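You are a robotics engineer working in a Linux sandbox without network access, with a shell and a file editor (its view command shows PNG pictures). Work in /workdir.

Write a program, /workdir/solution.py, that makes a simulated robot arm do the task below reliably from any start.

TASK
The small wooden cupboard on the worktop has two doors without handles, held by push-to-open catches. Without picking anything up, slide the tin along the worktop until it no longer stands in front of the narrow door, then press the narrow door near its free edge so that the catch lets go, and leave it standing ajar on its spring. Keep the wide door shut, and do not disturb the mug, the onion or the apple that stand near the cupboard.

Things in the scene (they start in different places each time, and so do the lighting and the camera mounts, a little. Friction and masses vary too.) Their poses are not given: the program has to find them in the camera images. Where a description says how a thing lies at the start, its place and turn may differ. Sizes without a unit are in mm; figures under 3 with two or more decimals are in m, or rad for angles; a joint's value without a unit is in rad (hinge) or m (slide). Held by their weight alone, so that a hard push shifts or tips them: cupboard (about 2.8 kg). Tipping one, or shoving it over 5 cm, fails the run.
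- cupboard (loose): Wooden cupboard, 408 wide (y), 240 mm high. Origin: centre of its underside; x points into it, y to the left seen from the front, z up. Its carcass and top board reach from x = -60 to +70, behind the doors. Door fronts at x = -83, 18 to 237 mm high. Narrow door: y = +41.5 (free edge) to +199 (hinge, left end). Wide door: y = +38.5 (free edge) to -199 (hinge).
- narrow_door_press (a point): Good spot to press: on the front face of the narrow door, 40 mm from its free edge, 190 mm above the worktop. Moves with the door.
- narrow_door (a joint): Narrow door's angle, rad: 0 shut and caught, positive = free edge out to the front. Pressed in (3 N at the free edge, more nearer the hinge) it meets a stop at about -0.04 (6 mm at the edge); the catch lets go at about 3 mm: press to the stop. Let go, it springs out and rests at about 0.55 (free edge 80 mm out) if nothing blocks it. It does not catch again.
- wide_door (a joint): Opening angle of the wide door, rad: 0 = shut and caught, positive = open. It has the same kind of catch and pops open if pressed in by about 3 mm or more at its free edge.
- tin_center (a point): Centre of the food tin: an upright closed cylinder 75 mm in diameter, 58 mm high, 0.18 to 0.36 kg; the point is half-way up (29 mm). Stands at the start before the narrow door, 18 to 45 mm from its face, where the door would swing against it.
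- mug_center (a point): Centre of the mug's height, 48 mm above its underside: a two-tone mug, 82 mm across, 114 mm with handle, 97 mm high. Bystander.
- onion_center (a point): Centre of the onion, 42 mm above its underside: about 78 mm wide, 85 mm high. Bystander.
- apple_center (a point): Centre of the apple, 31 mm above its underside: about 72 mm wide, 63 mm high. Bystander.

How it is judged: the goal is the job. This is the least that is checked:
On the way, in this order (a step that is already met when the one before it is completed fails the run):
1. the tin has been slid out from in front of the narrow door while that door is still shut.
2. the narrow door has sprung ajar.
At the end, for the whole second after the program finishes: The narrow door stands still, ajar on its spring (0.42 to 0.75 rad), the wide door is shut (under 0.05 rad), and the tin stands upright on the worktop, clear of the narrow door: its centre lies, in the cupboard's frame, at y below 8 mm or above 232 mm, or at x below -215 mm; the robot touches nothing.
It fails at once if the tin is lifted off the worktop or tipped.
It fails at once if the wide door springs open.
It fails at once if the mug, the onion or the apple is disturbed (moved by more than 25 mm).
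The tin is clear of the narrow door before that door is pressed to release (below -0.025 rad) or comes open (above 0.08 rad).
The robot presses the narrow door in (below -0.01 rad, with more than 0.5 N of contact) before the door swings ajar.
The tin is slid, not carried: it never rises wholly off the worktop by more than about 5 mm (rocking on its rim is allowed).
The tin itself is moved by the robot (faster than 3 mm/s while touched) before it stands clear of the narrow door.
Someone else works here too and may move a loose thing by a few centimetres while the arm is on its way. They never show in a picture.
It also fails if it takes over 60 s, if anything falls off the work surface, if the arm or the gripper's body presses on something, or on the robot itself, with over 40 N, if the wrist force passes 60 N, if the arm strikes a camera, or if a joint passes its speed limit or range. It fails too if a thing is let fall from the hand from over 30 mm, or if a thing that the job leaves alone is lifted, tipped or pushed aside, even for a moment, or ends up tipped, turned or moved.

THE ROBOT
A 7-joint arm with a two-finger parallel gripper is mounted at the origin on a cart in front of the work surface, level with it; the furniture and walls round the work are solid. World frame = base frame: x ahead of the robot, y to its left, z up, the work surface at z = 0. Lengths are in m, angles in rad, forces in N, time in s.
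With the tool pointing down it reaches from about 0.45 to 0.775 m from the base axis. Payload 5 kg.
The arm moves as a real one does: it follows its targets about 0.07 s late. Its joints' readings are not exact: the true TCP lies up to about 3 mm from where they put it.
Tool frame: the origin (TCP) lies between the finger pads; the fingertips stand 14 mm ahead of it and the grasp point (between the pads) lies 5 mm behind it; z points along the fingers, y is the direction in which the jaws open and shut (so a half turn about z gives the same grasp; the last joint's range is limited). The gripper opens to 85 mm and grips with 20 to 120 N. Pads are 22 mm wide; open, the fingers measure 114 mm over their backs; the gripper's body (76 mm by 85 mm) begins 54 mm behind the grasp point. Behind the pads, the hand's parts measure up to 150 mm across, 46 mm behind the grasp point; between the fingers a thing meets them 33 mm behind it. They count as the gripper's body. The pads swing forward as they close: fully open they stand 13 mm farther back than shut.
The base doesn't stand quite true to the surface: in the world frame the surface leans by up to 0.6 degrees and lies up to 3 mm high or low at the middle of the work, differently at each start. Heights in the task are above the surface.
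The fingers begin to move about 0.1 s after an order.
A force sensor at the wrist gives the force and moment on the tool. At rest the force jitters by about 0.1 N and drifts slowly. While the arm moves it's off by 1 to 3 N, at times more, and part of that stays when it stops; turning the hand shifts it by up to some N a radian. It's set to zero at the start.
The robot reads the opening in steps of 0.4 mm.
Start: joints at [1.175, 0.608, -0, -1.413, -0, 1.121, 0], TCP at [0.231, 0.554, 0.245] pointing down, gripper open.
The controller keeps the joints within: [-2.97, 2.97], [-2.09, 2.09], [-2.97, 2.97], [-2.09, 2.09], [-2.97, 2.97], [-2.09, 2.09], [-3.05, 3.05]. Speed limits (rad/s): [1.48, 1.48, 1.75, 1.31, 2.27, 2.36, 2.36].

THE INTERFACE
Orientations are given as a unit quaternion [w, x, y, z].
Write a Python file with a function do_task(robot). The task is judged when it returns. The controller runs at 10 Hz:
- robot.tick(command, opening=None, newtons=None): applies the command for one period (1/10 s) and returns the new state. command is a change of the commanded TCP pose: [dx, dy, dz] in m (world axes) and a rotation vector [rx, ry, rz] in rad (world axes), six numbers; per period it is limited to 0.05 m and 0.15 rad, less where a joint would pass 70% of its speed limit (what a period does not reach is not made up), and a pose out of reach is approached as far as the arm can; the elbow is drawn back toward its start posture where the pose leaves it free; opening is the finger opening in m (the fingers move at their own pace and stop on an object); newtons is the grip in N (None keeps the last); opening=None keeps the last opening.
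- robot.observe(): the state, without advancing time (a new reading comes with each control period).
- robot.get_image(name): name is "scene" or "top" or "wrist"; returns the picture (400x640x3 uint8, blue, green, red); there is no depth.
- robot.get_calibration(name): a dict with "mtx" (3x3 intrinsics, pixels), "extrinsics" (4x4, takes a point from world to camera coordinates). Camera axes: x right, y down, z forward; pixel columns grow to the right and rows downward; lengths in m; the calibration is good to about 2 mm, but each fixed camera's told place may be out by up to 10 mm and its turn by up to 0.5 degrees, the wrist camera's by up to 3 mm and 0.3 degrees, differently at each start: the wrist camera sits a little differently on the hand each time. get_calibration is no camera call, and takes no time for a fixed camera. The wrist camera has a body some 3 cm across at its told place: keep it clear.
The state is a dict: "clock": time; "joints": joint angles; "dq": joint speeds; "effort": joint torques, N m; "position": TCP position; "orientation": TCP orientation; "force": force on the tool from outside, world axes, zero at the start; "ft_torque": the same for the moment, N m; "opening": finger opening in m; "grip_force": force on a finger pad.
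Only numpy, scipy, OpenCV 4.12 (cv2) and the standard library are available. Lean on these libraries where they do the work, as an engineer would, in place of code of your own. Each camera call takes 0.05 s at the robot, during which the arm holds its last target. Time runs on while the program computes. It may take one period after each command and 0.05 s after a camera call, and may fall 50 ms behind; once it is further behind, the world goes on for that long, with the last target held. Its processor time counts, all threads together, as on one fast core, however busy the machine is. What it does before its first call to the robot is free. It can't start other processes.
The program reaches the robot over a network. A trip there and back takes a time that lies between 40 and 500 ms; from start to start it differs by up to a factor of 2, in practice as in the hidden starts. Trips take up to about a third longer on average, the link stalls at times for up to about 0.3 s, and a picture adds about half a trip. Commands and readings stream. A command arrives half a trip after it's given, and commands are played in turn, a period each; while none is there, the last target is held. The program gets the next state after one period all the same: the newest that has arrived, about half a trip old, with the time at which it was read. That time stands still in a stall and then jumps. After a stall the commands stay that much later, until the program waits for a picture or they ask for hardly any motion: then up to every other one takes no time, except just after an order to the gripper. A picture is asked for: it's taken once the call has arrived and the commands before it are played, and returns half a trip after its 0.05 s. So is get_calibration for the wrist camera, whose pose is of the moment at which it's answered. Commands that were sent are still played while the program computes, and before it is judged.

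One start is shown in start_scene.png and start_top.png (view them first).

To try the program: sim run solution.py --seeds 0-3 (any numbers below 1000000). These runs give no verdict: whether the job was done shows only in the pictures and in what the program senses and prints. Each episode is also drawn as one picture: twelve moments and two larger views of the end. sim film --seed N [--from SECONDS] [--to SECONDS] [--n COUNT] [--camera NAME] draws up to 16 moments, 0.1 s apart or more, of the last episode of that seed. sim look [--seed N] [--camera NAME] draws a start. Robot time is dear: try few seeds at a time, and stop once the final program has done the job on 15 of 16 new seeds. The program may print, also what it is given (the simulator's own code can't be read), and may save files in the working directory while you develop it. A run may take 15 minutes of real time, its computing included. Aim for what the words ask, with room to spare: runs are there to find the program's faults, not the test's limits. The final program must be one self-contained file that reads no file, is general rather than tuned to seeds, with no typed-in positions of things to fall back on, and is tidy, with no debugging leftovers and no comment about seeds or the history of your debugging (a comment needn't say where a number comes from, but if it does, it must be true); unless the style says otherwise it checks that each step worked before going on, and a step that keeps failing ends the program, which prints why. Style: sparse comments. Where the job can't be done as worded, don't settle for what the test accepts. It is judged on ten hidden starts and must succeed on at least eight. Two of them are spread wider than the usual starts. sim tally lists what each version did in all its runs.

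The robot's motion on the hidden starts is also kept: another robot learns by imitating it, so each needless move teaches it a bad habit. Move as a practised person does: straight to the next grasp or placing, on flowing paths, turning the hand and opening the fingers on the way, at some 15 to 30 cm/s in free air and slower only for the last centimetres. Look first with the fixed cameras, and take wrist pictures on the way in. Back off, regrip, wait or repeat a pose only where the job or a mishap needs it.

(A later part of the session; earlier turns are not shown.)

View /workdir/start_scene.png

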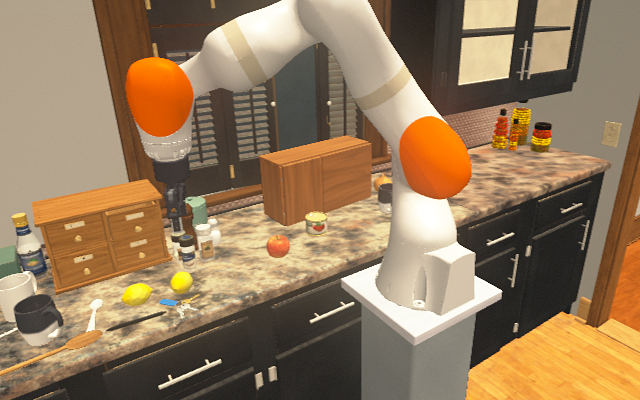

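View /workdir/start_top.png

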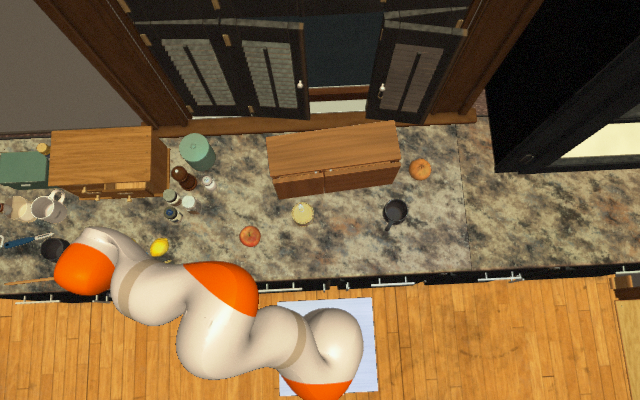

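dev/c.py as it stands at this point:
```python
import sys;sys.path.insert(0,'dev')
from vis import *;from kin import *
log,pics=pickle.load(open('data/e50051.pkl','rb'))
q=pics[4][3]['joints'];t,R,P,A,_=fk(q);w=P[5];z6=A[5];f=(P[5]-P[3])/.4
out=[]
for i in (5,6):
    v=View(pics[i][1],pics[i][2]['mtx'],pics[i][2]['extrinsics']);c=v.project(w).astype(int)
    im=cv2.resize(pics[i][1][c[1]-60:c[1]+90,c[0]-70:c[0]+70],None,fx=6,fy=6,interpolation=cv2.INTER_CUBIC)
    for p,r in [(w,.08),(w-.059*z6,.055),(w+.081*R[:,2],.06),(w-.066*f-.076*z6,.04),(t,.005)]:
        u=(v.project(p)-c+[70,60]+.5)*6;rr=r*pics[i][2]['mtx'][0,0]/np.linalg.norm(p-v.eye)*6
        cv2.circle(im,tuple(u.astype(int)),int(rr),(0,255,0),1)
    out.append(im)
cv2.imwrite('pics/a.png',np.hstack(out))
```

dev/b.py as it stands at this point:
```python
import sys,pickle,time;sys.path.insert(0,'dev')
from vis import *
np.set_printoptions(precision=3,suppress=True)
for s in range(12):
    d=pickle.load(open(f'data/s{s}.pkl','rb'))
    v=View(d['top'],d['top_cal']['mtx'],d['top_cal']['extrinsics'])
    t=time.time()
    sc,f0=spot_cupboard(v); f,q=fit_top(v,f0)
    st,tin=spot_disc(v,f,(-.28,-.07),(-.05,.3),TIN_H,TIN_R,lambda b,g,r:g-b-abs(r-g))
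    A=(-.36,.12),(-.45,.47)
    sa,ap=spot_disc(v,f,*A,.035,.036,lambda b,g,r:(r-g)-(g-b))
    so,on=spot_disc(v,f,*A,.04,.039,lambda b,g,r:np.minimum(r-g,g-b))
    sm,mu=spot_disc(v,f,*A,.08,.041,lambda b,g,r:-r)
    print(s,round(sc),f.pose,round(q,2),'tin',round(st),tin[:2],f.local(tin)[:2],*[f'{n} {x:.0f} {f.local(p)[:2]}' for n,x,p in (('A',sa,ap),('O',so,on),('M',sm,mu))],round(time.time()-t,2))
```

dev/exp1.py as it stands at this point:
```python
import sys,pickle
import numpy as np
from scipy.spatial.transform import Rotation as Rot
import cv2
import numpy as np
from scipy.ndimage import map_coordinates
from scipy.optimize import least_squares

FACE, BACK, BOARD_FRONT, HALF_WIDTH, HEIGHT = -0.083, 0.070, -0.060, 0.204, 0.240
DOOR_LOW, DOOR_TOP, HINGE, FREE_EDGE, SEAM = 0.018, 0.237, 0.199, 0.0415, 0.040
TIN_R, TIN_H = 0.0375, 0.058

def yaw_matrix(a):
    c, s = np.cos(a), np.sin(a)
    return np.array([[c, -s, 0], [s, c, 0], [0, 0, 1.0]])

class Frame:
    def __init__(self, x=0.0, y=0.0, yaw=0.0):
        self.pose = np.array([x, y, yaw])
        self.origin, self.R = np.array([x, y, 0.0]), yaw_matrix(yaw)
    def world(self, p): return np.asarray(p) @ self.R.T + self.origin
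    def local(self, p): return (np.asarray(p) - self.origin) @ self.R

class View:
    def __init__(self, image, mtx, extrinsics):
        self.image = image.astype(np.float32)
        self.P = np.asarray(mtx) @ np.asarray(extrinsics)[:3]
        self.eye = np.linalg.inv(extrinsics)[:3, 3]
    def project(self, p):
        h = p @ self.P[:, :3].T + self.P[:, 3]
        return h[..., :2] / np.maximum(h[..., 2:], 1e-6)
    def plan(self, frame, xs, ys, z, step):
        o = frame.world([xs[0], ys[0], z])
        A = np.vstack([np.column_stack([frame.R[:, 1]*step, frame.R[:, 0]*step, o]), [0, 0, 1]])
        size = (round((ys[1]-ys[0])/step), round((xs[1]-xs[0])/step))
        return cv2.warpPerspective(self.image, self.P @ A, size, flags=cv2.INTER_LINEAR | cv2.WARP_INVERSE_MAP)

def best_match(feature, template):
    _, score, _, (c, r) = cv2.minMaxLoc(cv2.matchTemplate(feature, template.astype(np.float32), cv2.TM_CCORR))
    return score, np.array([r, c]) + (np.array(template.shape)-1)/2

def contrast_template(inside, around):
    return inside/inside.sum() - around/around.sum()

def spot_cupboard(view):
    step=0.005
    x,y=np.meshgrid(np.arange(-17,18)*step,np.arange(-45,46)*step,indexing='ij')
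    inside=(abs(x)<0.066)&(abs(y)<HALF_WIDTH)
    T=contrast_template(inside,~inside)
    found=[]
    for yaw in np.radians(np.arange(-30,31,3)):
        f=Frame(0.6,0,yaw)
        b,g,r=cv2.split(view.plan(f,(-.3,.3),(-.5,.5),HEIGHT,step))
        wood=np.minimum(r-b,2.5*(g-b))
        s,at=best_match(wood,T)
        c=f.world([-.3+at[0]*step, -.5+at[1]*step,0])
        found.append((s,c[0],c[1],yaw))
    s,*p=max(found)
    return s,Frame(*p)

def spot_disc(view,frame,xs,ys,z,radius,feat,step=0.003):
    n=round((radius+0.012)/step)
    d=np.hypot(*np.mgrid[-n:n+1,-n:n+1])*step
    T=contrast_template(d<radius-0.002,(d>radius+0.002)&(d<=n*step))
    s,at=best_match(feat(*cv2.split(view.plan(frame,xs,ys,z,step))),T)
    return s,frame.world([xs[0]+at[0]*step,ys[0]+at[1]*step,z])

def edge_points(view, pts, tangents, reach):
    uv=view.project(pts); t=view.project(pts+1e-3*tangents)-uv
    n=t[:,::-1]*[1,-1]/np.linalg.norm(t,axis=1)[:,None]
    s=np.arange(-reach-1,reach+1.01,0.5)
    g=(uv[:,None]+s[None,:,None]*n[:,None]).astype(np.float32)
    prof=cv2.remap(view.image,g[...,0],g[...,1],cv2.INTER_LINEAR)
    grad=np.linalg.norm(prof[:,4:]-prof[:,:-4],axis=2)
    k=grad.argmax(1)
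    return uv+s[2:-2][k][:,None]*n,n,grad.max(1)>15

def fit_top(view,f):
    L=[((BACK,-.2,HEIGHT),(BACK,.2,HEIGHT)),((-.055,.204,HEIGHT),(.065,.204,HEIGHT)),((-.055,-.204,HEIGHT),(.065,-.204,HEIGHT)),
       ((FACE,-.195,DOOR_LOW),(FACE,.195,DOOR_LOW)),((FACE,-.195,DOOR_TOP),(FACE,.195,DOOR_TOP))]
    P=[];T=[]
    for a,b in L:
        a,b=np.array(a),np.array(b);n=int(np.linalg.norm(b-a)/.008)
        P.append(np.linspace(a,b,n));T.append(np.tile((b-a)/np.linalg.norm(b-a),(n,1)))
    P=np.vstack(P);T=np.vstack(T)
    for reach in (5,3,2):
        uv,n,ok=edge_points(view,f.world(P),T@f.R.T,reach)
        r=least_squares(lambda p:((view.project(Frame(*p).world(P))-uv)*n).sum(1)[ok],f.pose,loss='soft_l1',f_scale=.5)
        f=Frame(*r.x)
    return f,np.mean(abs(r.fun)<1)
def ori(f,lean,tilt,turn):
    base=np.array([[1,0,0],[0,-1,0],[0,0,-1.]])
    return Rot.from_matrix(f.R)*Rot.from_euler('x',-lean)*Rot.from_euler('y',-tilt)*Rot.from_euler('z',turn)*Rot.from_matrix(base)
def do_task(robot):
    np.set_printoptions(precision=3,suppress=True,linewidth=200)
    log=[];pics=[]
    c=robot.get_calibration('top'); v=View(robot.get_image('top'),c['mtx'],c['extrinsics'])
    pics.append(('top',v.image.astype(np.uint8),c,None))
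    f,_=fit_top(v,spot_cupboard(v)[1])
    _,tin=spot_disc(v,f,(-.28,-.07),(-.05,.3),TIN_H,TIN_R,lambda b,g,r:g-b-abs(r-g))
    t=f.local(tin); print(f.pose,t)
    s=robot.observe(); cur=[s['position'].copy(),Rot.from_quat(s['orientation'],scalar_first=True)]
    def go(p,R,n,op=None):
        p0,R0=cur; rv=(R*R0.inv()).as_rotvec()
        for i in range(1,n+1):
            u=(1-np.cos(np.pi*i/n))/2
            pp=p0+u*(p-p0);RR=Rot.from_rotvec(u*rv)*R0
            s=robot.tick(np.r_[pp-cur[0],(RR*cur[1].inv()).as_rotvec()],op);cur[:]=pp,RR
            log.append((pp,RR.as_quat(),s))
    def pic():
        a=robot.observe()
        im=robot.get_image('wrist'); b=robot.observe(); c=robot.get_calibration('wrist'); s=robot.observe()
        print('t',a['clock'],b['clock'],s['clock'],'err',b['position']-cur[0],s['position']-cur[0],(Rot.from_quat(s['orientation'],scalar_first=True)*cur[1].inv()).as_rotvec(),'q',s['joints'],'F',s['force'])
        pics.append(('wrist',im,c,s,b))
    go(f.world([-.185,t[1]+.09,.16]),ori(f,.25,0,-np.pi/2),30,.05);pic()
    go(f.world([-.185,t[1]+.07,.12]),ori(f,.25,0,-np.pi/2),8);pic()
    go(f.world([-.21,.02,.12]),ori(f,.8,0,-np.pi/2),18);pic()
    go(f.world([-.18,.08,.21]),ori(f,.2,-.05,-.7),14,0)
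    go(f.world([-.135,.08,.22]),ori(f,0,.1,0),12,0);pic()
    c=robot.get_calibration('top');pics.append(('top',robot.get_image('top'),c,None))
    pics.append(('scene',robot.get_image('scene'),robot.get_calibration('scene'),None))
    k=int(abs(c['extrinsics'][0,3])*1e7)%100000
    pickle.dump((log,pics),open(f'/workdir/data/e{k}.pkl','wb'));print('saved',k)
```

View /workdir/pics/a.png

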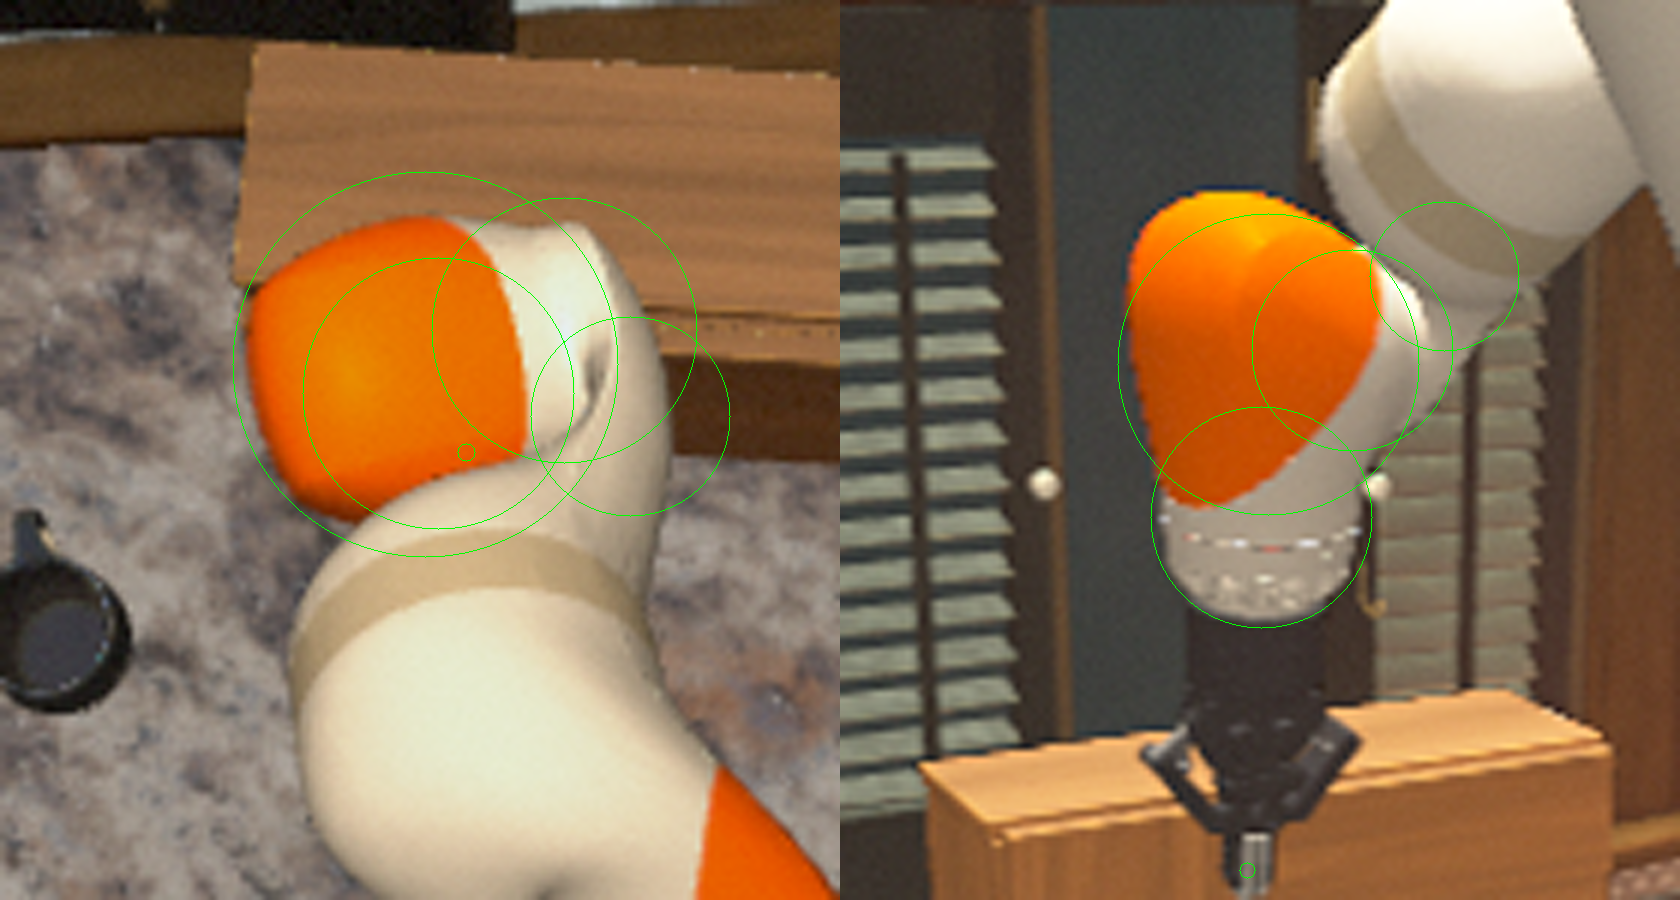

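```bash
cd /workdir; cat > solution.py <<'E'
"""Slide the tin away from the cupboard's narrow door, then press that door so it springs ajar.

Hand poses are (x, y, z, lean, tilt, turn) in the cupboard's frame: the place of the fingertips,
the hand's lean along the doors, its tilt toward them, and its turn about the fingers.
"""
import cv2
import numpy as np
from scipy.optimize import least_squares
from scipy.spatial.transform import Rotation

# Cupboard and tin
FACE, BACK, HALF_WIDTH, HEIGHT = -0.083, 0.070, 0.204, 0.240
DOOR_LOW, DOOR_TOP, DOOR_MID_X = 0.018, 0.237, -0.075
HINGE, SEAM = 0.199, 0.040
TIN_RADIUS, TIN_HEIGHT = 0.0375, 0.058
AJAR = (0.42, 0.75)

# Robot
PERIOD = 0.1
TIP, TIP_TO_WRIST, PAD_HALF = 0.013, 0.298, 0.011
SHOULDER, UPPER_ARM, FOREARM = np.array([0, 0, 0.36]), 0.42, 0.40
NEAREST_WRIST, ELBOW_SWING = 0.420, 0.25
POINT_DOWN = Rotation.from_euler("x", np.pi)

# Motion
FREE_SPEED, NEAR_SPEED, PUSH_SPEED, TURN_SPEED = 0.25, 0.14, 0.09, 1.3
CLEARANCE, BUMP_FORCE = 0.020, 15.0
FORK_OPENING, PUSH_HEIGHT, RUN_UP = 0.050, 0.030, 0.018
TIN_GOAL_Y, TIN_CLEAR_Y = -0.025, 0.002
PRESS_Y, PRESS_HEIGHT, STAND_OFF = 0.080, 0.203, 0.025
TOUCH_FORCE, STOP_FORCE, DOOR_TRAVEL = 2.0, 6.5, 0.005
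ATTEMPTS = 3

# Spheres (x, y, z, radius) round the hand in tool axes, measured from the fingertips
HAND = np.array(
    [(0, s * y, z, r) for s in (-1, 1)
     for y, z, r in ((0.029, -0.011, 0.011), (0.047, -0.053, 0.013), (0.056, -0.098, 0.013))]
    + [(x, y, -0.094, 0.022) for x in (-0.018, 0.018) for y in (-0.022, 0.022)]
    + [(0, 0, -0.135, 0.043), (0, 0, -0.217, 0.058), (0.083, 0.016, -0.142, 0.025),
       (0, 0, -TIP_TO_WRIST, 0.078)])


class Failure(Exception):
    pass


class Frame:
    def __init__(self, x=0.0, y=0.0, yaw=0.0):
        self.pose = np.array([x, y, yaw])
        self.origin = np.array([x, y, 0.0])
        c, s = np.cos(yaw), np.sin(yaw)
        self.axes = np.array([[c, -s, 0], [s, c, 0], [0, 0, 1]])

    def world(self, points):
        return np.asarray(points) @ self.axes.T + self.origin

    def local(self, points):
        return (np.asarray(points) - self.origin) @ self.axes


def unit(v):
    return v / np.linalg.norm(v, axis=-1, keepdims=True)


# ---------------------------------------------------------------- vision

class View:
    def __init__(self, image, calibration):
        self.image = image.astype(np.float32)
        extrinsics = np.asarray(calibration["extrinsics"])
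        self.matrix = np.asarray(calibration["mtx"]) @ extrinsics[:3]
        self.eye = np.linalg.inv(extrinsics)[:3, 3]

    def project(self, points):
        h = points @ self.matrix[:, :3].T + self.matrix[:, 3]
        return h[..., :2] / np.maximum(h[..., 2:], 1e-6)

    def colours(self, pixels):
        return cv2.remap(self.image, pixels.astype(np.float32), None, cv2.INTER_LINEAR)

    def plan(self, frame, corner, size, step):
        """The picture laid onto a level rectangle; rows run along x, columns along y."""
        basis = np.column_stack([frame.axes[:, 1] * step, frame.axes[:, 0] * step, frame.world(corner)])
        return cv2.warpPerspective(
            self.image, self.matrix @ np.vstack([basis, [0, 0, 1]]),
            (round(size[1] / step), round(size[0] / step)),
            flags=cv2.INTER_LINEAR | cv2.WARP_INVERSE_MAP, borderMode=cv2.BORDER_REPLICATE)


def lit_wood(b, g, r):
    return np.minimum(r - b, 3 * (r - g))


def wood_tint(b, g, r):
    return np.log((r + 4) / (b + 4))


def lid_yellow(b, g, r):
    return g - b - 1.3 * abs(r - g)


def fruit_red(b, g, r):
    return (r - g) * (b > 0.1 * r)


def mug_dark(b, g, r):
    return -r


def match(view, frame, corner, size, step, colour, inside, around, count=1):
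    """Best places, as (contrast, world point), where a level shape stands out in a colour."""
    feature = colour(*cv2.split(view.plan(frame, corner, size, step)))
    template = (inside / inside.sum() - around / around.sum()).astype(np.float32)
    scores = cv2.matchTemplate(feature, template, cv2.TM_CCORR)
    found = []
    for _ in range(count):
        _, score, _, (col, row) = cv2.minMaxLoc(scores)
        offset = (np.array([row, col]) + (np.array(template.shape) - 1) / 2) * step
        found.append((score, frame.world(np.add(corner, [*offset, 0]))))
        cv2.circle(scores, (col, row), len(template), 0, -1)
    return found


def match_disc(view, frame, corner, size, step, colour, radius, count=1):
    n = round((radius + 0.012) / step)
    d = np.hypot(*np.mgrid[-n:n + 1, -n:n + 1]) * step
    return match(view, frame, corner, size, step, colour,
                 d < radius - 0.001, (d > radius + 0.001) & (d <= n * step), count)


def colour_step(profiles):
    gradient = np.linalg.norm(profiles[:, 4:] - profiles[:, :-4], axis=2)
    return gradient.argmax(axis=1) + 2


def end_of_wood(profiles):
    tint = wood_tint(*cv2.split(profiles))
    wood = np.median(tint[:, :tint.shape[1] // 8])
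    return np.cumsum(np.where(tint > 0.72 * wood, 1, -1), axis=1).argmax(axis=1) + 0.5


def fit_edges(view, cupboard, edges, passes, free=(0, 1, 2)):
    """Fit the cupboard to edges (start, end, outward); returns it and the share that agrees."""
    counts = [int(np.linalg.norm(np.subtract(a, b)) / 0.005) for a, b, _ in edges]
    points = np.vstack([np.linspace(a, b, n) for (a, b, _), n in zip(edges, counts)])
    along = np.repeat([unit(np.subtract(b, a)) for a, b, _ in edges], counts, axis=0)
    outward = np.repeat([out for _, _, out in edges], counts, axis=0)
    mask = np.isin(range(3), free)
    for locate, reach in passes:
        pixels = view.project(cupboard.world(points))
        seen = np.all((pixels > 3) & (pixels < np.array(view.image.shape[1::-1]) - 4), axis=1)
        if seen.sum() < 15:
            return cupboard, 0.0
        model, pixels = points[seen], pixels[seen]
        normals = unit(view.project(cupboard.world(model + 1e-3 * along[seen])) - pixels)[:, ::-1] * [1, -1]
        away = view.project(cupboard.world(model + 1e-3 * outward[seen])) - pixels
        normals *= np.sign((normals * away).sum(axis=1, keepdims=True))
        offsets = np.arange(-reach, reach + 0.1, 0.5)
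        profiles = view.colours(pixels[:, None] + offsets[:, None] * normals[:, None])
        targets = pixels + (locate(profiles) * 0.5 - reach)[:, None] * normals

        def misfit(change, start=cupboard.pose):
            moved = view.project(Frame(*(start + change * mask)).world(model))
            return np.r_[((moved - targets) * normals).sum(axis=1), 10 * change]

        fit = least_squares(misfit, np.zeros(3), loss="soft_l1", f_scale=0.7, ftol=1e-3)
        cupboard = Frame(*(cupboard.pose + fit.x * mask))
    return cupboard, np.mean(abs(fit.fun[:-3]) < 1.5)


def cupboard_from_above(view):
    step = 0.005
    x, y = np.mgrid[-17:18, -45:46] * step
    board = (abs(x) < 0.066) & (abs(y) < HALF_WIDTH)
    guesses = []
    for yaw in np.radians(np.arange(-30, 31, 3)):
        (score, centre), = match(view, Frame(yaw=yaw), (0.25, -0.6, HEIGHT), (0.65, 1.2), step,
                                 lit_wood, board, ~board)
        guesses.append((score, centre[0], centre[1], yaw))
    guess = np.array(max(guesses)[1:])
    edges = [((BACK, -0.2, HEIGHT), (BACK, 0.2, HEIGHT), (1, 0, 0))]
    edges += [((-0.055, y, HEIGHT), (0.065, y, HEIGHT), (0, y, 0)) for y in (-HALF_WIDTH, HALF_WIDTH)]
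    edges += [((FACE, -0.195, z), (FACE, 0.195, z), (-1, 0, 0)) for z in (DOOR_LOW, DOOR_TOP)]
    passes = [(colour_step, 6), (colour_step, 4), (colour_step, 3)]
    for shift in (0, -0.02, 0.02):
        cupboard, agreement = fit_edges(view, Frame(*(guess + [shift, 0, 0])), edges, passes)
        if agreement > 0.8:
            return cupboard
    raise Failure("the cupboard is not to be found in the top picture")


WRIST_PASSES = [(end_of_wood, 90), (end_of_wood, 30), (colour_step, 5)]


def cupboard_from_front(view, cupboard):
    edges = [((FACE, -0.05, DOOR_LOW), (FACE, 0.19, DOOR_LOW), (-1, 0, 0)),
             ((FACE, HINGE, 0.025), (FACE, HINGE, 0.15), (0, 1, 0))]
    cupboard, agreement = fit_edges(view, cupboard, edges, WRIST_PASSES)
    if agreement < 0.55:
        raise Failure("the narrow door's outline is not to be found in the wrist picture")
    return cupboard


def cupboard_from_door_tops(view, cupboard):
    edges = [((FACE, 0.0, DOOR_TOP), (FACE, 0.17, DOOR_TOP), (-1, 0, 0))]
    cupboard, agreement = fit_edges(view, cupboard, edges, WRIST_PASSES)
    if agreement < 0.55:
        raise Failure("the doors' top edge is not to be found in the wrist picture")
    strip = view.plan(cupboard, (DOOR_MID_X - 0.003, SEAM - 0.06, DOOR_TOP), (0.006, 0.12), 0.001)
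    seam = cv2.blur(strip[..., 2].mean(axis=0), (1, 3)).argmin() * 0.001 - 0.06
    return Frame(*cupboard.world([0, seam, 0])[:2], cupboard.pose[2])


def find_tin(view, cupboard, step):
    (score, centre), = match_disc(view, cupboard, (-0.28, -0.14, TIN_HEIGHT), (0.22, 0.42), step,
                                  lid_yellow, TIN_RADIUS)
    if score < 12:
        raise Failure("the tin is not to be seen in front of the cupboard")
    return centre


def find_bystanders(view, cupboard):
    """Upright cylinders (x, y, height, radius) in the world round the things before the cupboard."""
    def discs(colour, z, radius, count):
        found = match_disc(view, cupboard, (-0.34, -0.42, z), (0.25, 0.88), 0.003, colour, radius, count)
        return [centre[:2] for score, centre in found if score > 22]

    things = [(*xy, 0.085, 0.040) for xy in discs(fruit_red, 0.04, 0.037, 2)]
    for xy in discs(mug_dark, 0.08, 0.041, 1):
        things += [(*xy, 0.097, 0.043), (*xy, 0.085, 0.073)]
    return np.reshape(things, (-1, 4))


def door_angle(view, cupboard):
    """The angle at which the narrow door's lit top edge shows best."""
    angles = np.arange(-0.04, 1.0, 0.01)[:, None]
    along = np.linspace(0.04, 0.13, 30)

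    def strip(out):
        x = DOOR_MID_X - along * np.sin(angles) - out * np.cos(angles)
        y = HINGE - along * np.cos(angles) + out * np.sin(angles)
        points = np.stack([x, y, np.full_like(x, DOOR_TOP)], axis=-1)
        return lit_wood(*cv2.split(view.colours(view.project(cupboard.world(points)))))

    top = (strip(-0.005) + strip(0.0) + strip(0.005)) / 3
    contrast = (top - (strip(0.011) + strip(-0.011)) / 2).mean(axis=1)
    return angles[contrast.argmax(), 0]


# ---------------------------------------------------------------- planning

def hand_rotation(poses):
    return Rotation.from_euler("XYZ", poses[..., 3:] * [-1, -1, 1]) * POINT_DOWN


def shortfalls(poses, cupboard, bystanders):
    """How far each pose falls short of the wanted clearances and of the arm's inner reach."""
    axes = hand_rotation(poses).as_matrix()
    centres = poses[:, None, :3] + HAND[:, :3] @ axes.transpose(0, 2, 1)
    wrist = centres[:, -1]
    span = wrist - cupboard.local(SHOULDER)
    reach = np.linalg.norm(span, axis=1, keepdims=True)

    # The forearm's yoke bulges on one side of the wrist, along the axis of joint 6.
    ahead = span / reach
    left = unit(np.cross([0, 0, 1], ahead))
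    up = np.cross(ahead, left) * np.cos(ELBOW_SWING) + left * np.sin(ELBOW_SWING)
    run = (reach ** 2 + FOREARM ** 2 - UPPER_ARM ** 2) / (2 * reach)
    forearm = (ahead * run - up * np.sqrt(np.maximum(FOREARM ** 2 - run ** 2, 0))) / FOREARM
    bend = np.cross(forearm, axes[:, :, 2])
    centres = np.concatenate([centres, (wrist - 0.05 * unit(bend))[:, None]], axis=1)
    radii = np.r_[HAND[:, 3], 0.056]

    def distance(outside):
        return np.linalg.norm(np.maximum(outside, 0), axis=-1) + np.minimum(outside.max(axis=-1), 0)

    box = np.maximum([FACE, -HALF_WIDTH, -1] - centres, centres - [BACK, HALF_WIDTH, HEIGHT])
    gaps = [distance(box) - radii, centres[..., 2] - radii + 0.005]
    for x, y, height, radius in bystanders:
        aside = np.linalg.norm(centres[..., :2] - cupboard.local([x, y, 0])[:2], axis=-1) - radius
        gaps.append(distance(np.stack([aside, centres[..., 2] - height], axis=-1)) - radii)
    straightness = 0.1 * (0.3 - np.linalg.norm(bend, axis=1, keepdims=True))
    return np.maximum(0, np.hstack([CLEARANCE - np.min(gaps, axis=0), 4 * (NEAREST_WRIST - reach), straightness]))


def ease(poses, cupboard, bystanders, slack):
    """Adjust waypoints, each coordinate by at most its slack, so the path keeps its clearances."""
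    poses, slack = np.array(poses, float), np.array(slack, float)
    free = slack > 0
    knots = np.arange(len(poses))
    blend = np.maximum(0, 1 - abs(np.linspace(0, knots[-1], 4 * knots[-1] + 1)[:, None] - knots))

    def adjusted(change):
        result = poses.copy()
        result[free] += change * slack[free]
        return result

    def cost(change):
        path = adjusted(change)
        swings = np.diff((path - poses)[:, 3:], axis=0).ravel()
        return np.r_[shortfalls(blend @ path, cupboard, bystanders).ravel(), 0.006 * change, 0.006 * swings]

    fit = least_squares(cost, np.zeros(free.sum()), bounds=(-1, 1), ftol=1e-2, max_nfev=15)
    return adjusted(fit.x)


def plan_look(cupboard, tin, bystanders):
    pose = (FACE - 0.105, cupboard.local(tin)[1] + 0.07, 0.115, 0.25, 0, -np.pi / 2)
    return ease([pose], cupboard, bystanders, [(0, 0, 0, 0.3, 0.3, 0)])[0]


def plan_push(here, cupboard, tin, bystanders):
    """Cradle the tin between the half-open fingertips and slide it to before the wide door."""
    start = cupboard.local(tin)[:2]
    goal = np.array([min(start[0], FACE - 0.075), TIN_GOAL_Y])
    for x, y, _, radius in bystanders:
        dx, dy = cupboard.local([x, y, 0])[:2] - goal
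        room = radius + TIN_RADIUS + CLEARANCE
        if dy < 0 and np.hypot(dx, dy) < room:
            goal[1] = min(goal[1] + dy + np.sqrt(room ** 2 - dx ** 2), TIN_CLEAR_Y - 0.008)
    behind = np.sqrt(TIN_RADIUS ** 2 - (FORK_OPENING / 2) ** 2) + PAD_HALF
    angles = (0.2, 0.05, -np.pi / 2)
    middle = (start + goal) / 2
    poses = [here,
             (start[0] - 0.004, start[1] + behind + RUN_UP, PUSH_HEIGHT, *angles),
             (middle[0], middle[1] + behind, PUSH_HEIGHT, *angles),
             (goal[0], goal[1] + behind, PUSH_HEIGHT, *angles)]
    slack = [np.zeros(6), (0.008, 0, 0, 0.5, 0.3, 0), (0.01, 0, 0, 0.7, 0.3, 0), (0.02, 0, 0, 0.8, 0.3, 0)]
    return ease(poses, cupboard, bystanders, slack)


def plan_rise(here, cupboard, bystanders):
    """Back off the tin, rise and turn the hand flat to the door."""
    poses = [here,
             here + [0, 0.018, 0.05, 0, 0, 0],
             (FACE - 0.07, PRESS_Y, 0.16, here[3] / 3, 0.05, -0.8),
             (FACE - PAD_HALF - STAND_OFF, PRESS_Y, PRESS_HEIGHT, 0, 0.12, 0)]
    slack = [np.zeros(6), (0.01, 0, 0, 0.2, 0.2, 0), (0.04, 0, 0, 0.5, 0.3, 0), (0, 0, 0, 0.15, 0.14, 0)]
    return ease(poses, cupboard, bystanders, slack)


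# ---------------------------------------------------------------- motion

class Arm:
    """Keeps the commanded pose, since the robot takes only changes of it."""

    def __init__(self, robot):
        self.robot = robot
        self.adopt(robot.observe())

    def adopt(self, state):
        self.state = state
        self.position = np.array(state["position"])
        self.rotation = Rotation.from_quat(state["orientation"], scalar_first=True)

    def look(self, camera):
        view = View(self.robot.get_image(camera), self.robot.get_calibration(camera))
        self.state = self.robot.observe()
        if np.linalg.norm(self.state["position"] - self.position) > 0.002:
            self.adopt(self.state)
        return view

    def pose(self, frame):
        turned = Rotation.from_matrix(frame.axes.T) * self.rotation * POINT_DOWN.inv()
        tip = self.position + self.rotation.apply([0, 0, TIP])
        return np.r_[frame.local(tip), turned.as_euler("XYZ") * [-1, -1, 1]]

    def step(self, frame, pose, opening=None):
        rotation = Rotation.from_matrix(frame.axes) * hand_rotation(pose)
        position = frame.world(pose[:3]) - rotation.apply([0, 0, TIP])
        command = np.r_[position - self.position, (rotation * self.rotation.inv()).as_rotvec()]
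        self.state = self.robot.tick(command, opening, 20)
        self.position, self.rotation = position, rotation

    def follow(self, frame, waypoints, speeds, opening=None, opening_after=0):
        """Flow through the waypoints; on a bump, back out the way it came and return False."""
        poses = np.vstack([self.pose(frame), waypoints])
        legs = np.diff(poses, axis=0)
        durations = np.maximum(np.linalg.norm(legs[:, :3], axis=1) / speeds,
                               np.linalg.norm(legs[:, 3:], axis=1) / TURN_SPEED)
        times = np.r_[0, np.cumsum(durations + 1e-6)]
        ticks = int(np.ceil(times[-1] / PERIOD))
        clock = np.arange(-3, ticks + 5) * times[-1] / ticks
        rounding = np.array([1, 3, 4, 3, 1]) / 12
        path = np.column_stack([np.convolve(np.interp(clock, times, c), rounding, "valid") for c in poses.T])
        resting = np.array(self.state["force"])
        for i, pose in enumerate(path):
            self.step(frame, pose, opening if clock[i + 2] >= times[opening_after] else None)
            if np.linalg.norm(self.state["force"] - resting) > BUMP_FORCE:
                for earlier in path[max(i - 9, 0):max(i - 2, 1)][::-1]:
                    self.step(frame, earlier)
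                return False
        return True


# ---------------------------------------------------------------- the job

class Job:
    def __init__(self, robot):
        self.arm = Arm(robot)
        view = self.arm.look("top")
        self.cupboard = cupboard_from_above(view)
        self.tin = find_tin(view, self.cupboard, 0.003)
        self.bystanders = find_bystanders(view, self.cupboard)
        self.seen_close = False

    def go(self, waypoints, speeds, **fingers):
        return self.arm.follow(self.cupboard, waypoints, speeds, **fingers)

    def here(self):
        return self.arm.pose(self.cupboard)

    def approach_tin(self):
        look, here = plan_look(self.cupboard, self.tin, self.bystanders), self.here()
        over = here + 0.7 * (look - here)
        over[0], over[2] = min(over[0], look[0]), max(over[2], look[2] + 0.7 * (here[2] - look[2]))
        if not self.go([over, look], FREE_SPEED, opening=FORK_OPENING):
            raise Failure("the hand met something on its way to the tin")
        view = self.arm.look("wrist")
        cupboard = cupboard_from_front(view, self.cupboard)
        tin = find_tin(view, cupboard, 0.0015)
        if not self.seen_close:
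            # Either may have been moved meanwhile; the smaller shift is the top camera's error.
            before = self.cupboard.local(self.tin)
            shifts = (tin - self.tin, cupboard.world(before) - self.tin)
            self.bystanders[:, :2] += min(shifts, key=np.linalg.norm)[:2]
        self.cupboard, self.tin, self.seen_close = cupboard, tin, True

    def push_tin(self):
        poses = plan_push(self.here(), self.cupboard, self.tin, self.bystanders)
        return self.go(poses[1:], np.array([NEAR_SPEED, PUSH_SPEED, PUSH_SPEED]))

    def approach_door(self):
        poses = plan_rise(self.here(), self.cupboard, self.bystanders)
        if not self.go(poses[1:], np.array([NEAR_SPEED, FREE_SPEED, FREE_SPEED]), opening=0.0, opening_after=1):
            raise Failure("the hand met something on its way to the door")
        view = self.arm.look("wrist")
        self.cupboard = cupboard_from_door_tops(view, self.cupboard)
        self.tin = find_tin(view, self.cupboard, 0.0015)

    def clear_tin(self):
        for _ in range(ATTEMPTS):
            self.approach_tin()
            if self.push_tin():
                self.approach_door()
                if self.cupboard.local(self.tin)[1] < TIN_CLEAR_Y:
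                    return
        raise Failure("the tin still stands in front of the narrow door")

    def press(self, extra):
        """Creep into the door until its stop is felt."""
        arm, pose = self.arm, self.here()
        face = FACE - PAD_HALF * np.cos(pose[4])
        start, target = pose.copy(), np.r_[face - 0.006, PRESS_Y, PRESS_HEIGHT, pose[3:]]
        ticks = max(5, int(np.linalg.norm(target - start) / 0.005))
        resting = arm.state["force"] @ self.cupboard.axes[:, 0]
        for u in np.arange(1, ticks + 1) / ticks:
            pose = start + (target - start) * (0.3 * u + 0.7 * u * u * (3 - 2 * u))
            arm.step(self.cupboard, pose)
        limit = face + 0.012
        while pose[0] < limit:
            force = resting - arm.state["force"] @ self.cupboard.axes[:, 0]
            if force > STOP_FORCE + extra:
                break
            pose[0] += 0.001
            arm.step(self.cupboard, pose)

    def open_door(self):
        for attempt in range(ATTEMPTS):
            ready = self.here()
            self.press(attempt * 1.5)
            back = np.r_[FACE - 0.05, PRESS_Y, PRESS_HEIGHT + 0.012, ready[3], ready[4] - 0.08, 0]
            above = np.r_[FACE - 0.075, PRESS_Y, DOOR_TOP + 0.035, ready[3], ready[4] - 0.12, 0]
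            self.go([back, above], NEAR_SPEED)
            angle = self.settled_door_angle()
            if AJAR[0] < angle < AJAR[1]:
                return angle
            if angle > 0.1:
                raise Failure(f"the narrow door is released but rests at {angle:.2f} rad")
            self.go([ready], NEAR_SPEED)
        raise Failure("the narrow door's catch does not let go")

    def settled_door_angle(self):
        angle = door_angle(self.arm.look("wrist"), self.cupboard)
        for _ in range(10):
            for _ in range(2):
                self.arm.step(self.cupboard, self.here())
            before, angle = angle, door_angle(self.arm.look("wrist"), self.cupboard)
            if abs(angle - before) < 0.005:
                break
        return angle


def do_task(robot):
    try:
        job = Job(robot)
        job.clear_tin()
        angle = job.open_door()
        print(f"Done: tin at y = {job.cupboard.local(job.tin)[1] * 1000:.0f} mm, narrow door at {angle:.2f} rad.")
    except Failure as failure:
        print(f"Stopped: {failure}.")
E
cat > dev/b.py <<'E'
import sys,pickle,time;sys.path.insert(0,'.')
import solution as S
from solution import *
np.set_printoptions(precision=3,suppress=True,linewidth=200)
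fe=S.fit_edges
def fe2(*a,**k):
    r=fe(*a,**k);print('  agree',round(r[1],2),end='');return r
S.fit_edges=fe2
md=S.match_disc
def md2(*a,**k):
    r=md(*a,**k);print(' ',a[5].__name__,[round(x[0]) for x in r],end='');return r
S.match_disc=md2
for s in range(12):
    d=pickle.load(open(f'data/s{s}.pkl','rb'))
    v=View(d['top'],d['top_cal']);t=time.process_time()
    f=cupboard_from_above(v);tin=find_tin(v,f,.003);b=find_bystanders(v,f)
    print('\n',s,f.pose,f.local(tin)[:2],[f.local([*x[:2],0])[:2].round(3).tolist() for x in b],round(time.process_time()-t,2))
for k in (50051,22675):
    log,pics=pickle.load(open(f'data/e{k}.pkl','rb'))
    V=[View(p[1],p[2]) for p in pics]
    f=cupboard_from_above(V[0]);print(f.pose,find_tin(V[0],f,.003))
    for i in (1,2):
      for e in ([0,0,0],[.03,.03,.05],[-.03,-.03,-.05],[.04,-.04,0],[-.04,.04,0]):
        t=time.process_time();g=cupboard_from_front(V[i],Frame(*(f.pose+e)));print(g.pose,find_tin(V[i],g,.0015),round(time.process_time()-t,2))
    h=cupboard_from_door_tops(V[4],g);print(h.pose,find_tin(V[4],h,.0015),door_angle(V[4],h))
E
python3 dev/b.py
```

```text
  agree 0.97  lid_yellow [37]  fruit_red [66, 48]  mug_dark [38]
 0 [ 0.567 -0.086 -0.156] [-0.145  0.13 ] [[-0.196, -0.165], [-0.19, 0.294], [-0.148, 0.201], [-0.148, 0.201]] 0.04
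  agree 0.52  agree 0.61  agree 0.54
Traceback (most recent call last):
  File "/workdir/dev/b.py", line 16, in <module>
    f=cupboard_from_above(v);tin=find_tin(v,f,.003);b=find_bystanders(v,f)
  File "/workdir/solution.py", line 189, in cupboard_from_above
    raise Failure("the cupboard is not to be found in the top picture")
solution.Failure: the cupboard is not to be found in the top picture
```

```bash
cd /workdir; cat > dev/c.py <<'E'
import sys,pickle,time;sys.path.insert(0,'.')
import solution as S
from solution import *
np.set_printoptions(precision=3,suppress=True,linewidth=200)
fe=S.fit_edges
def fe2(*a,**k):
    r=fe(*a,**k);print('  ',a[1].pose,r[0].pose,round(r[1],2));return r
S.fit_edges=fe2
rows=[]
for s in range(12):
    d=pickle.load(open(f'data/s{s}.pkl','rb'))
    v=View(d['top'],d['top_cal']);print(s)
    try: f=cupboard_from_above(v)
    except Failure as e: print(e)
    if s in(1,3,9,6):
        im=v.plan(Frame(),(.25,-.6,.24),(.65,1.2),.003);b,g,r=cv2.split(im)
        rows.append(np.hstack([im]+[np.dstack([np.clip(x*1.7,0,255)]*3) for x in (lit_wood(b,g,r),np.minimum(r-b,2.5*(g-b)),2*(r-g))]))
cv2.imwrite('pics/a.png',np.vstack(rows))
E
python3 dev/c.py
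```

View /workdir/pics/a.png

```text
0
   [ 0.569 -0.085 -0.157] [ 0.567 -0.086 -0.156] 0.97
1
   [0.6   0.645 0.419] [0.596 0.642 0.408] 0.52
   [0.58  0.645 0.419] [0.585 0.64  0.424] 0.61
   [0.62  0.645 0.419] [0.624 0.647 0.38 ] 0.54
the cupboard is not to be found in the top picture
2
   [0.624 0.636 0.367] [0.621 0.635 0.357] 0.51
   [0.604 0.636 0.367] [0.604 0.634 0.341] 0.55
   [0.644 0.636 0.367] [0.646 0.639 0.309] 0.57
the cupboard is not to be found in the top picture
3
   [0.607 0.624 0.367] [0.609 0.618 0.322] 0.58
   [0.587 0.624 0.367] [0.586 0.617 0.333] 0.52
   [0.627 0.624 0.367] [0.632 0.624 0.33 ] 0.56
the cupboard is not to be found in the top picture
4
   [0.313 0.608 0.524] [0.314 0.611 0.553] 0.54
   [0.293 0.608 0.524] [0.3   0.603 0.476] 0.55
   [0.333 0.608 0.524] [0.326 0.612 0.505] 0.53
the cupboard is not to be found in the top picture
5
   [0.328 0.611 0.524] [0.332 0.608 0.497] 0.58
   [0.308 0.611 0.524] [0.323 0.605 0.516] 0.6
   [0.348 0.611 0.524] [0.339 0.61  0.511] 0.6
the cupboard is not to be found in the top picture
6
   [0.317 0.61  0.524] [0.32  0.607 0.52 ] 0.57
   [0.297 0.61  0.524] [0.304 0.602 0.499] 0.49
   [0.337 0.61  0.524] [0.331 0.61  0.524] 0.51
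the cupboard is not to be found in the top picture
7
   [0.313 0.608 0.524] [0.319 0.607 0.53 ] 0.47
   [0.293 0.608 0.524] [0.304 0.602 0.474] 0.62
   [0.333 0.608 0.524] [0.326 0.609 0.512] 0.55
the cupboard is not to be found in the top picture
8
   [0.611 0.626 0.367] [0.612 0.622 0.34 ] 0.54
   [0.591 0.626 0.367] [0.593 0.62  0.316] 0.56
   [0.631 0.626 0.367] [0.632 0.626 0.313] 0.58
the cupboard is not to be found in the top picture
9
   [0.337 0.616 0.524] [0.34  0.613 0.5  ] 0.59
   [0.317 0.616 0.524] [0.329 0.609 0.512] 0.59
   [0.357 0.616 0.524] [0.355 0.62  0.578] 0.56
the cupboard is not to be found in the top picture
10
   [ 0.567 -0.06  -0.105] [ 0.566 -0.06  -0.115] 0.95
11
   [0.596 0.625 0.367] [0.596 0.623 0.328] 0.58
   [0.576 0.625 0.367] [0.576 0.621 0.337] 0.58
   [0.616 0.625 0.367] [0.619 0.627 0.342] 0.57
the cupboard is not to be found in the top picture
[ WARN:0@1.091] global loadsave.cpp:1063 imwrite_ Unsupported depth image for selected encoder is fallbacked to CV_8U.
```

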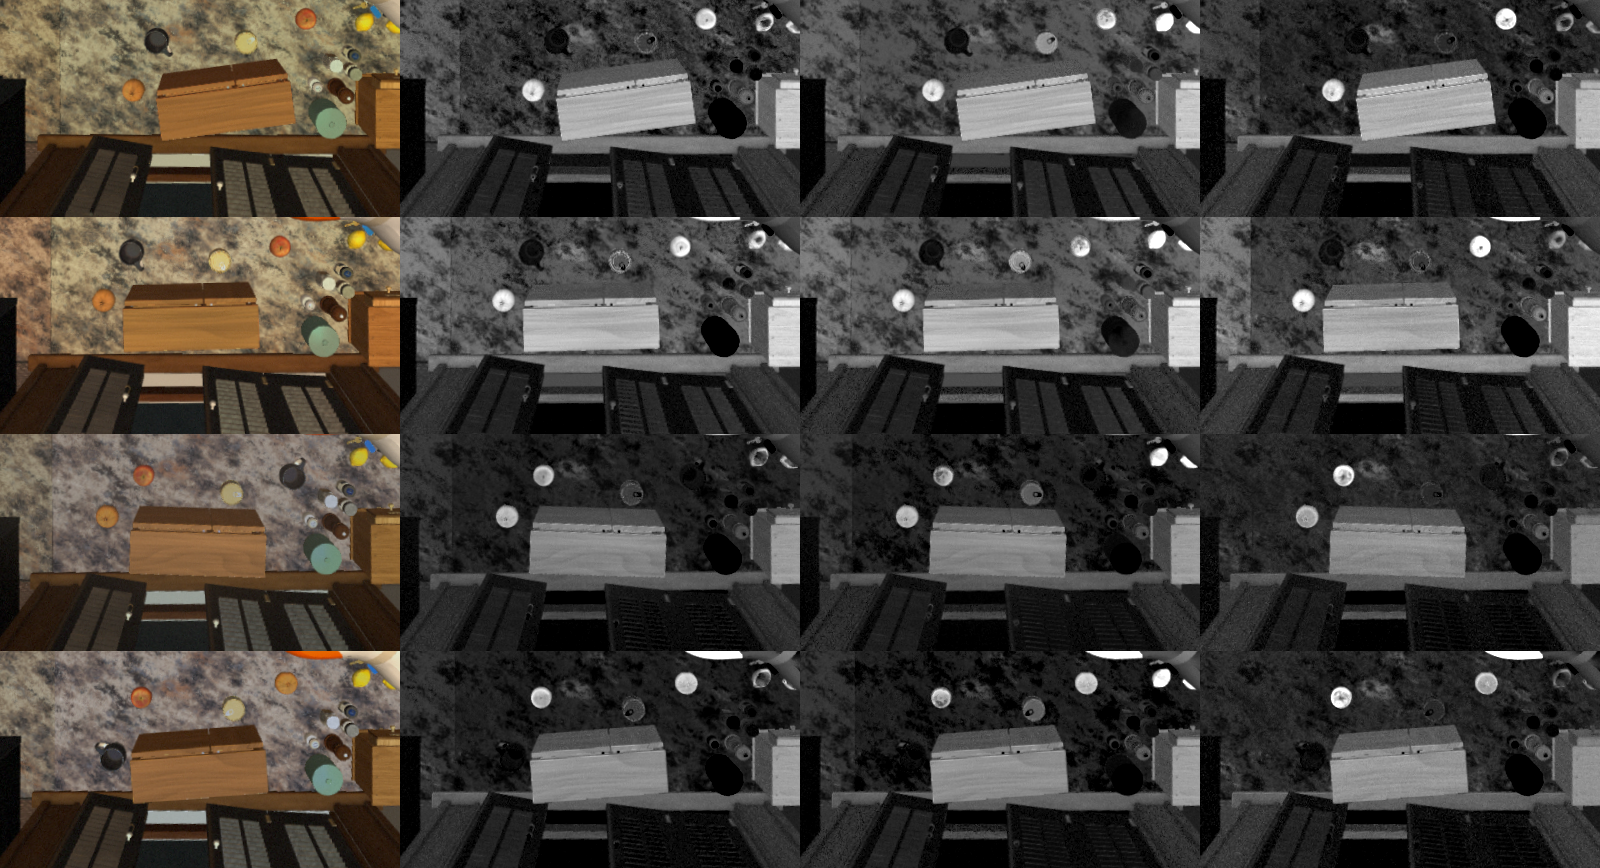

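```bash
cd /workdir; python3 - <<'E'
s=open('solution.py').read()
s=s.replace('''    x, y = np.mgrid[-17:18, -45:46] * step
    board = (abs(x) < 0.066) & (abs(y) < HALF_WIDTH)''','''    x, y = np.mgrid[-21:22, -45:46] * step
    top = (x > FACE) & (x < BACK) & (abs(y) < HALF_WIDTH)''')
s=s.replace('''match(view, Frame(yaw=yaw), (0.25, -0.6, HEIGHT), (0.65, 1.2), step,
                                 lit_wood, board, ~board)''','''match(view, Frame(MID_REACH, 0, yaw), (-0.3, -0.5, HEIGHT), (0.6, 1.0), step,
                                 lit_wood, top, ~top)''')
s=s.replace("NEAREST_WRIST, ELBOW_SWING = 0.420, 0.25","MID_REACH, NEAREST_WRIST, ELBOW_SWING = 0.61, 0.420, 0.25")
s=s.replace('''(-0.34, -0.42, z), (0.25, 0.88), 0.003, colour, radius, count)
        return [centre[:2] for score, centre in found if score > 22]''','''(-0.32, -0.42, z), (0.42, 0.86), 0.003, colour, radius, count)
        return [centre[:2] for score, centre in found if score > 25]''')
s=s.replace("round the things before the cupboard.","round the fruit, the mug and its handle's sweep.")
open('solution.py','w').write(s)
E
sed -i 's/r=md(\*a,\*\*k);print/r=md(*a,**k);r2=md(*a[:7],len(r)+1);print/; s/for x in r\]/for x in r2]/' dev/b.py; python3 dev/b.py
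```

```text
  agree 0.97  lid_yellow [37, 14]  fruit_red [66, 49, 14]  mug_dark [64, 42]
 0 [ 0.567 -0.086 -0.156] [-0.145  0.13 ] [[-0.197, -0.165], [-0.188, 0.294], [0.001, -0.288], [0.001, -0.288]] 0.06
  agree 0.97  lid_yellow [32, 12]  fruit_red [60, 47, 12]  mug_dark [71, 47]
 1 [0.577 0.075 0.131] [-0.157  0.1  ] [[-0.209, 0.312], [-0.044, -0.3], [-0.206, -0.195], [-0.206, -0.195]] 0.05
  agree 0.95  lid_yellow [32, 9]  fruit_red [66, 48, 12]  mug_dark [71, 41]
 2 [ 0.597 -0.028 -0.127] [-0.151  0.121] [[-0.203, -0.171], [-0.002, -0.294], [-0.206, 0.321], [-0.206, 0.321]] 0.05
  agree 0.87  lid_yellow [31, 7]  fruit_red [63, 47, 10]  mug_dark [71, 43]
 3 [ 0.581 -0.028  0.027] [-0.16  0.1 ] [[-0.203, 0.306], [-0.038, -0.297], [-0.206, -0.192], [-0.206, -0.192]] 0.05
  agree 0.99  lid_yellow [30, 3]  fruit_red [58, 39, 12]  mug_dark [70, 39]
 4 [ 0.609 -0.041 -0.134] [-0.151  0.097] [[-0.005, -0.288], [-0.185, -0.177], [-0.221, 0.303], [-0.221, 0.303]] 0.03
  agree 0.99  lid_yellow [25, 2]  fruit_red [56, 36, 11]  mug_dark [57, 44]
 5 [ 0.547  0.092 -0.073] [-0.163  0.097] [[-0.032, -0.297], [-0.203, 0.321], [-0.215, -0.15], [-0.215, -0.15]] 0.02
  agree 0.6  agree 0.99  lid_yellow [25, 3]  fruit_red [50, 34, 11]  mug_dark [54, 32]
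 6 [ 0.604 -0.009 -0.032] [-0.142  0.112] [[-0.191, -0.186], [-0.047, -0.306], [-0.212, 0.306], [-0.212, 0.306]] 0.03
  agree 0.96  lid_yellow [26, 8]  fruit_red [55, 36, 10]  mug_dark [69, 43]
 7 [ 0.575  0.037 -0.08 ] [-0.157  0.127] [[-0.209, 0.303], [0.001, -0.294], [-0.197, -0.165], [-0.197, -0.165]] 0.02
  agree 0.96  lid_yellow [28, 12]  fruit_red [62, 43, 13]  mug_dark [69, 40]
 8 [ 0.572 -0.004  0.087] [-0.142  0.1  ] [[-0.215, 0.297], [-0.041, -0.3], [-0.218, -0.162], [-0.218, -0.162]] 0.02
  agree 0.69  agree 1.0  lid_yellow [26, 3]  fruit_red [55, 37, 11]  mug_dark [48, 40]
 9 [ 0.621 -0.004  0.082] [-0.148  0.13 ] [[-0.212, -0.18], [-0.218, 0.315], [-0.035, -0.279], [-0.035, -0.279]] 0.03
  agree 0.94  lid_yellow [32, 14]  fruit_red [64, 54, 14]  mug_dark [60, 29]
 10 [ 0.566 -0.06  -0.115] [-0.151  0.085] [[-0.2, 0.312], [-0.044, -0.291], [-0.212, -0.156], [-0.212, -0.156]] 0.02
  agree 0.97  lid_yellow [34, 9]  fruit_red [63, 41, 12]  mug_dark [65, 45]
 11 [ 0.539 -0.023 -0.139] [-0.16  0.13] [[-0.182, -0.174], [-0.191, 0.297], [-0.035, -0.306], [-0.035, -0.306]] 0.02
  agree 0.99  lid_yellow [30, 3][ 0.609 -0.041 -0.134] [0.472 0.075 0.058]
  agree 0.99  lid_yellow [51, 6][ 0.619 -0.046 -0.133] [0.482 0.072 0.058] 0.01
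  agree 0.99  lid_yellow [51, 6][ 0.619 -0.046 -0.133] [0.482 0.072 0.058] 0.01
  agree 0.99  lid_yellow [51, 6][ 0.619 -0.046 -0.133] [0.482 0.072 0.058] 0.02
  agree 0.99  lid_yellow [51, 6][ 0.619 -0.046 -0.133] [0.482 0.072 0.058] 0.01
  agree 0.99  lid_yellow [51, 6][ 0.619 -0.046 -0.133] [0.482 0.072 0.058] 0.01
  agree 0.99  lid_yellow [51, 5][ 0.619 -0.044 -0.128] [0.482 0.073 0.058] 0.01
  agree 0.99  lid_yellow [51, 5][ 0.619 -0.044 -0.128] [0.482 0.073 0.058] 0.02
  agree 0.99  lid_yellow [51, 5][ 0.619 -0.044 -0.127] [0.482 0.073 0.058] 0.02
  agree 0.99  lid_yellow [51, 5][ 0.619 -0.044 -0.128] [0.482 0.073 0.058] 0.02
  agree 0.99  lid_yellow [51, 5][ 0.619 -0.044 -0.128] [0.482 0.073 0.058] 0.01
  agree 0.97  lid_yellow [48, 5][ 0.62  -0.039 -0.118] [0.483 0.075 0.058] 0.02000000000000001
  agree 0.99  lid_yellow [25, 2][ 0.547  0.092 -0.073] [0.392 0.2   0.058]
  agree 0.99  lid_yellow [48, 5][ 0.546  0.092 -0.081] [0.392 0.205 0.058] 0.01
  agree 0.99  lid_yellow [48, 5][ 0.546  0.092 -0.081] [0.392 0.205 0.058] 0.02
  agree 0.99  lid_yellow [48, 5][ 0.546  0.092 -0.081] [0.392 0.205 0.058] 0.02
  agree 0.99  lid_yellow [48, 5][ 0.546  0.092 -0.08 ] [0.392 0.205 0.058] 0.01
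  agree 0.99  lid_yellow [48, 5][ 0.546  0.092 -0.081] [0.392 0.205 0.058] 0.01
  agree 0.74  lid_yellow [49, 5][ 0.546  0.088 -0.076] [0.391 0.204 0.058] 0.01
  agree 0.71  lid_yellow [49, 5][ 0.546  0.088 -0.076] [0.391 0.204 0.058] 0.01
  agree 0.71  lid_yellow [49, 5][ 0.546  0.087 -0.076] [0.391 0.204 0.058] 0.01
  agree 0.73  lid_yellow [49, 5][ 0.546  0.087 -0.077] [0.391 0.204 0.058] 0.01
  agree 0.74  lid_yellow [49, 5][ 0.546  0.088 -0.076] [0.391 0.204 0.058] 0.01
  agree 0.97  lid_yellow [39, 5][ 0.549  0.097 -0.06 ] [0.397 0.207 0.058] 0.02000000000000001
```

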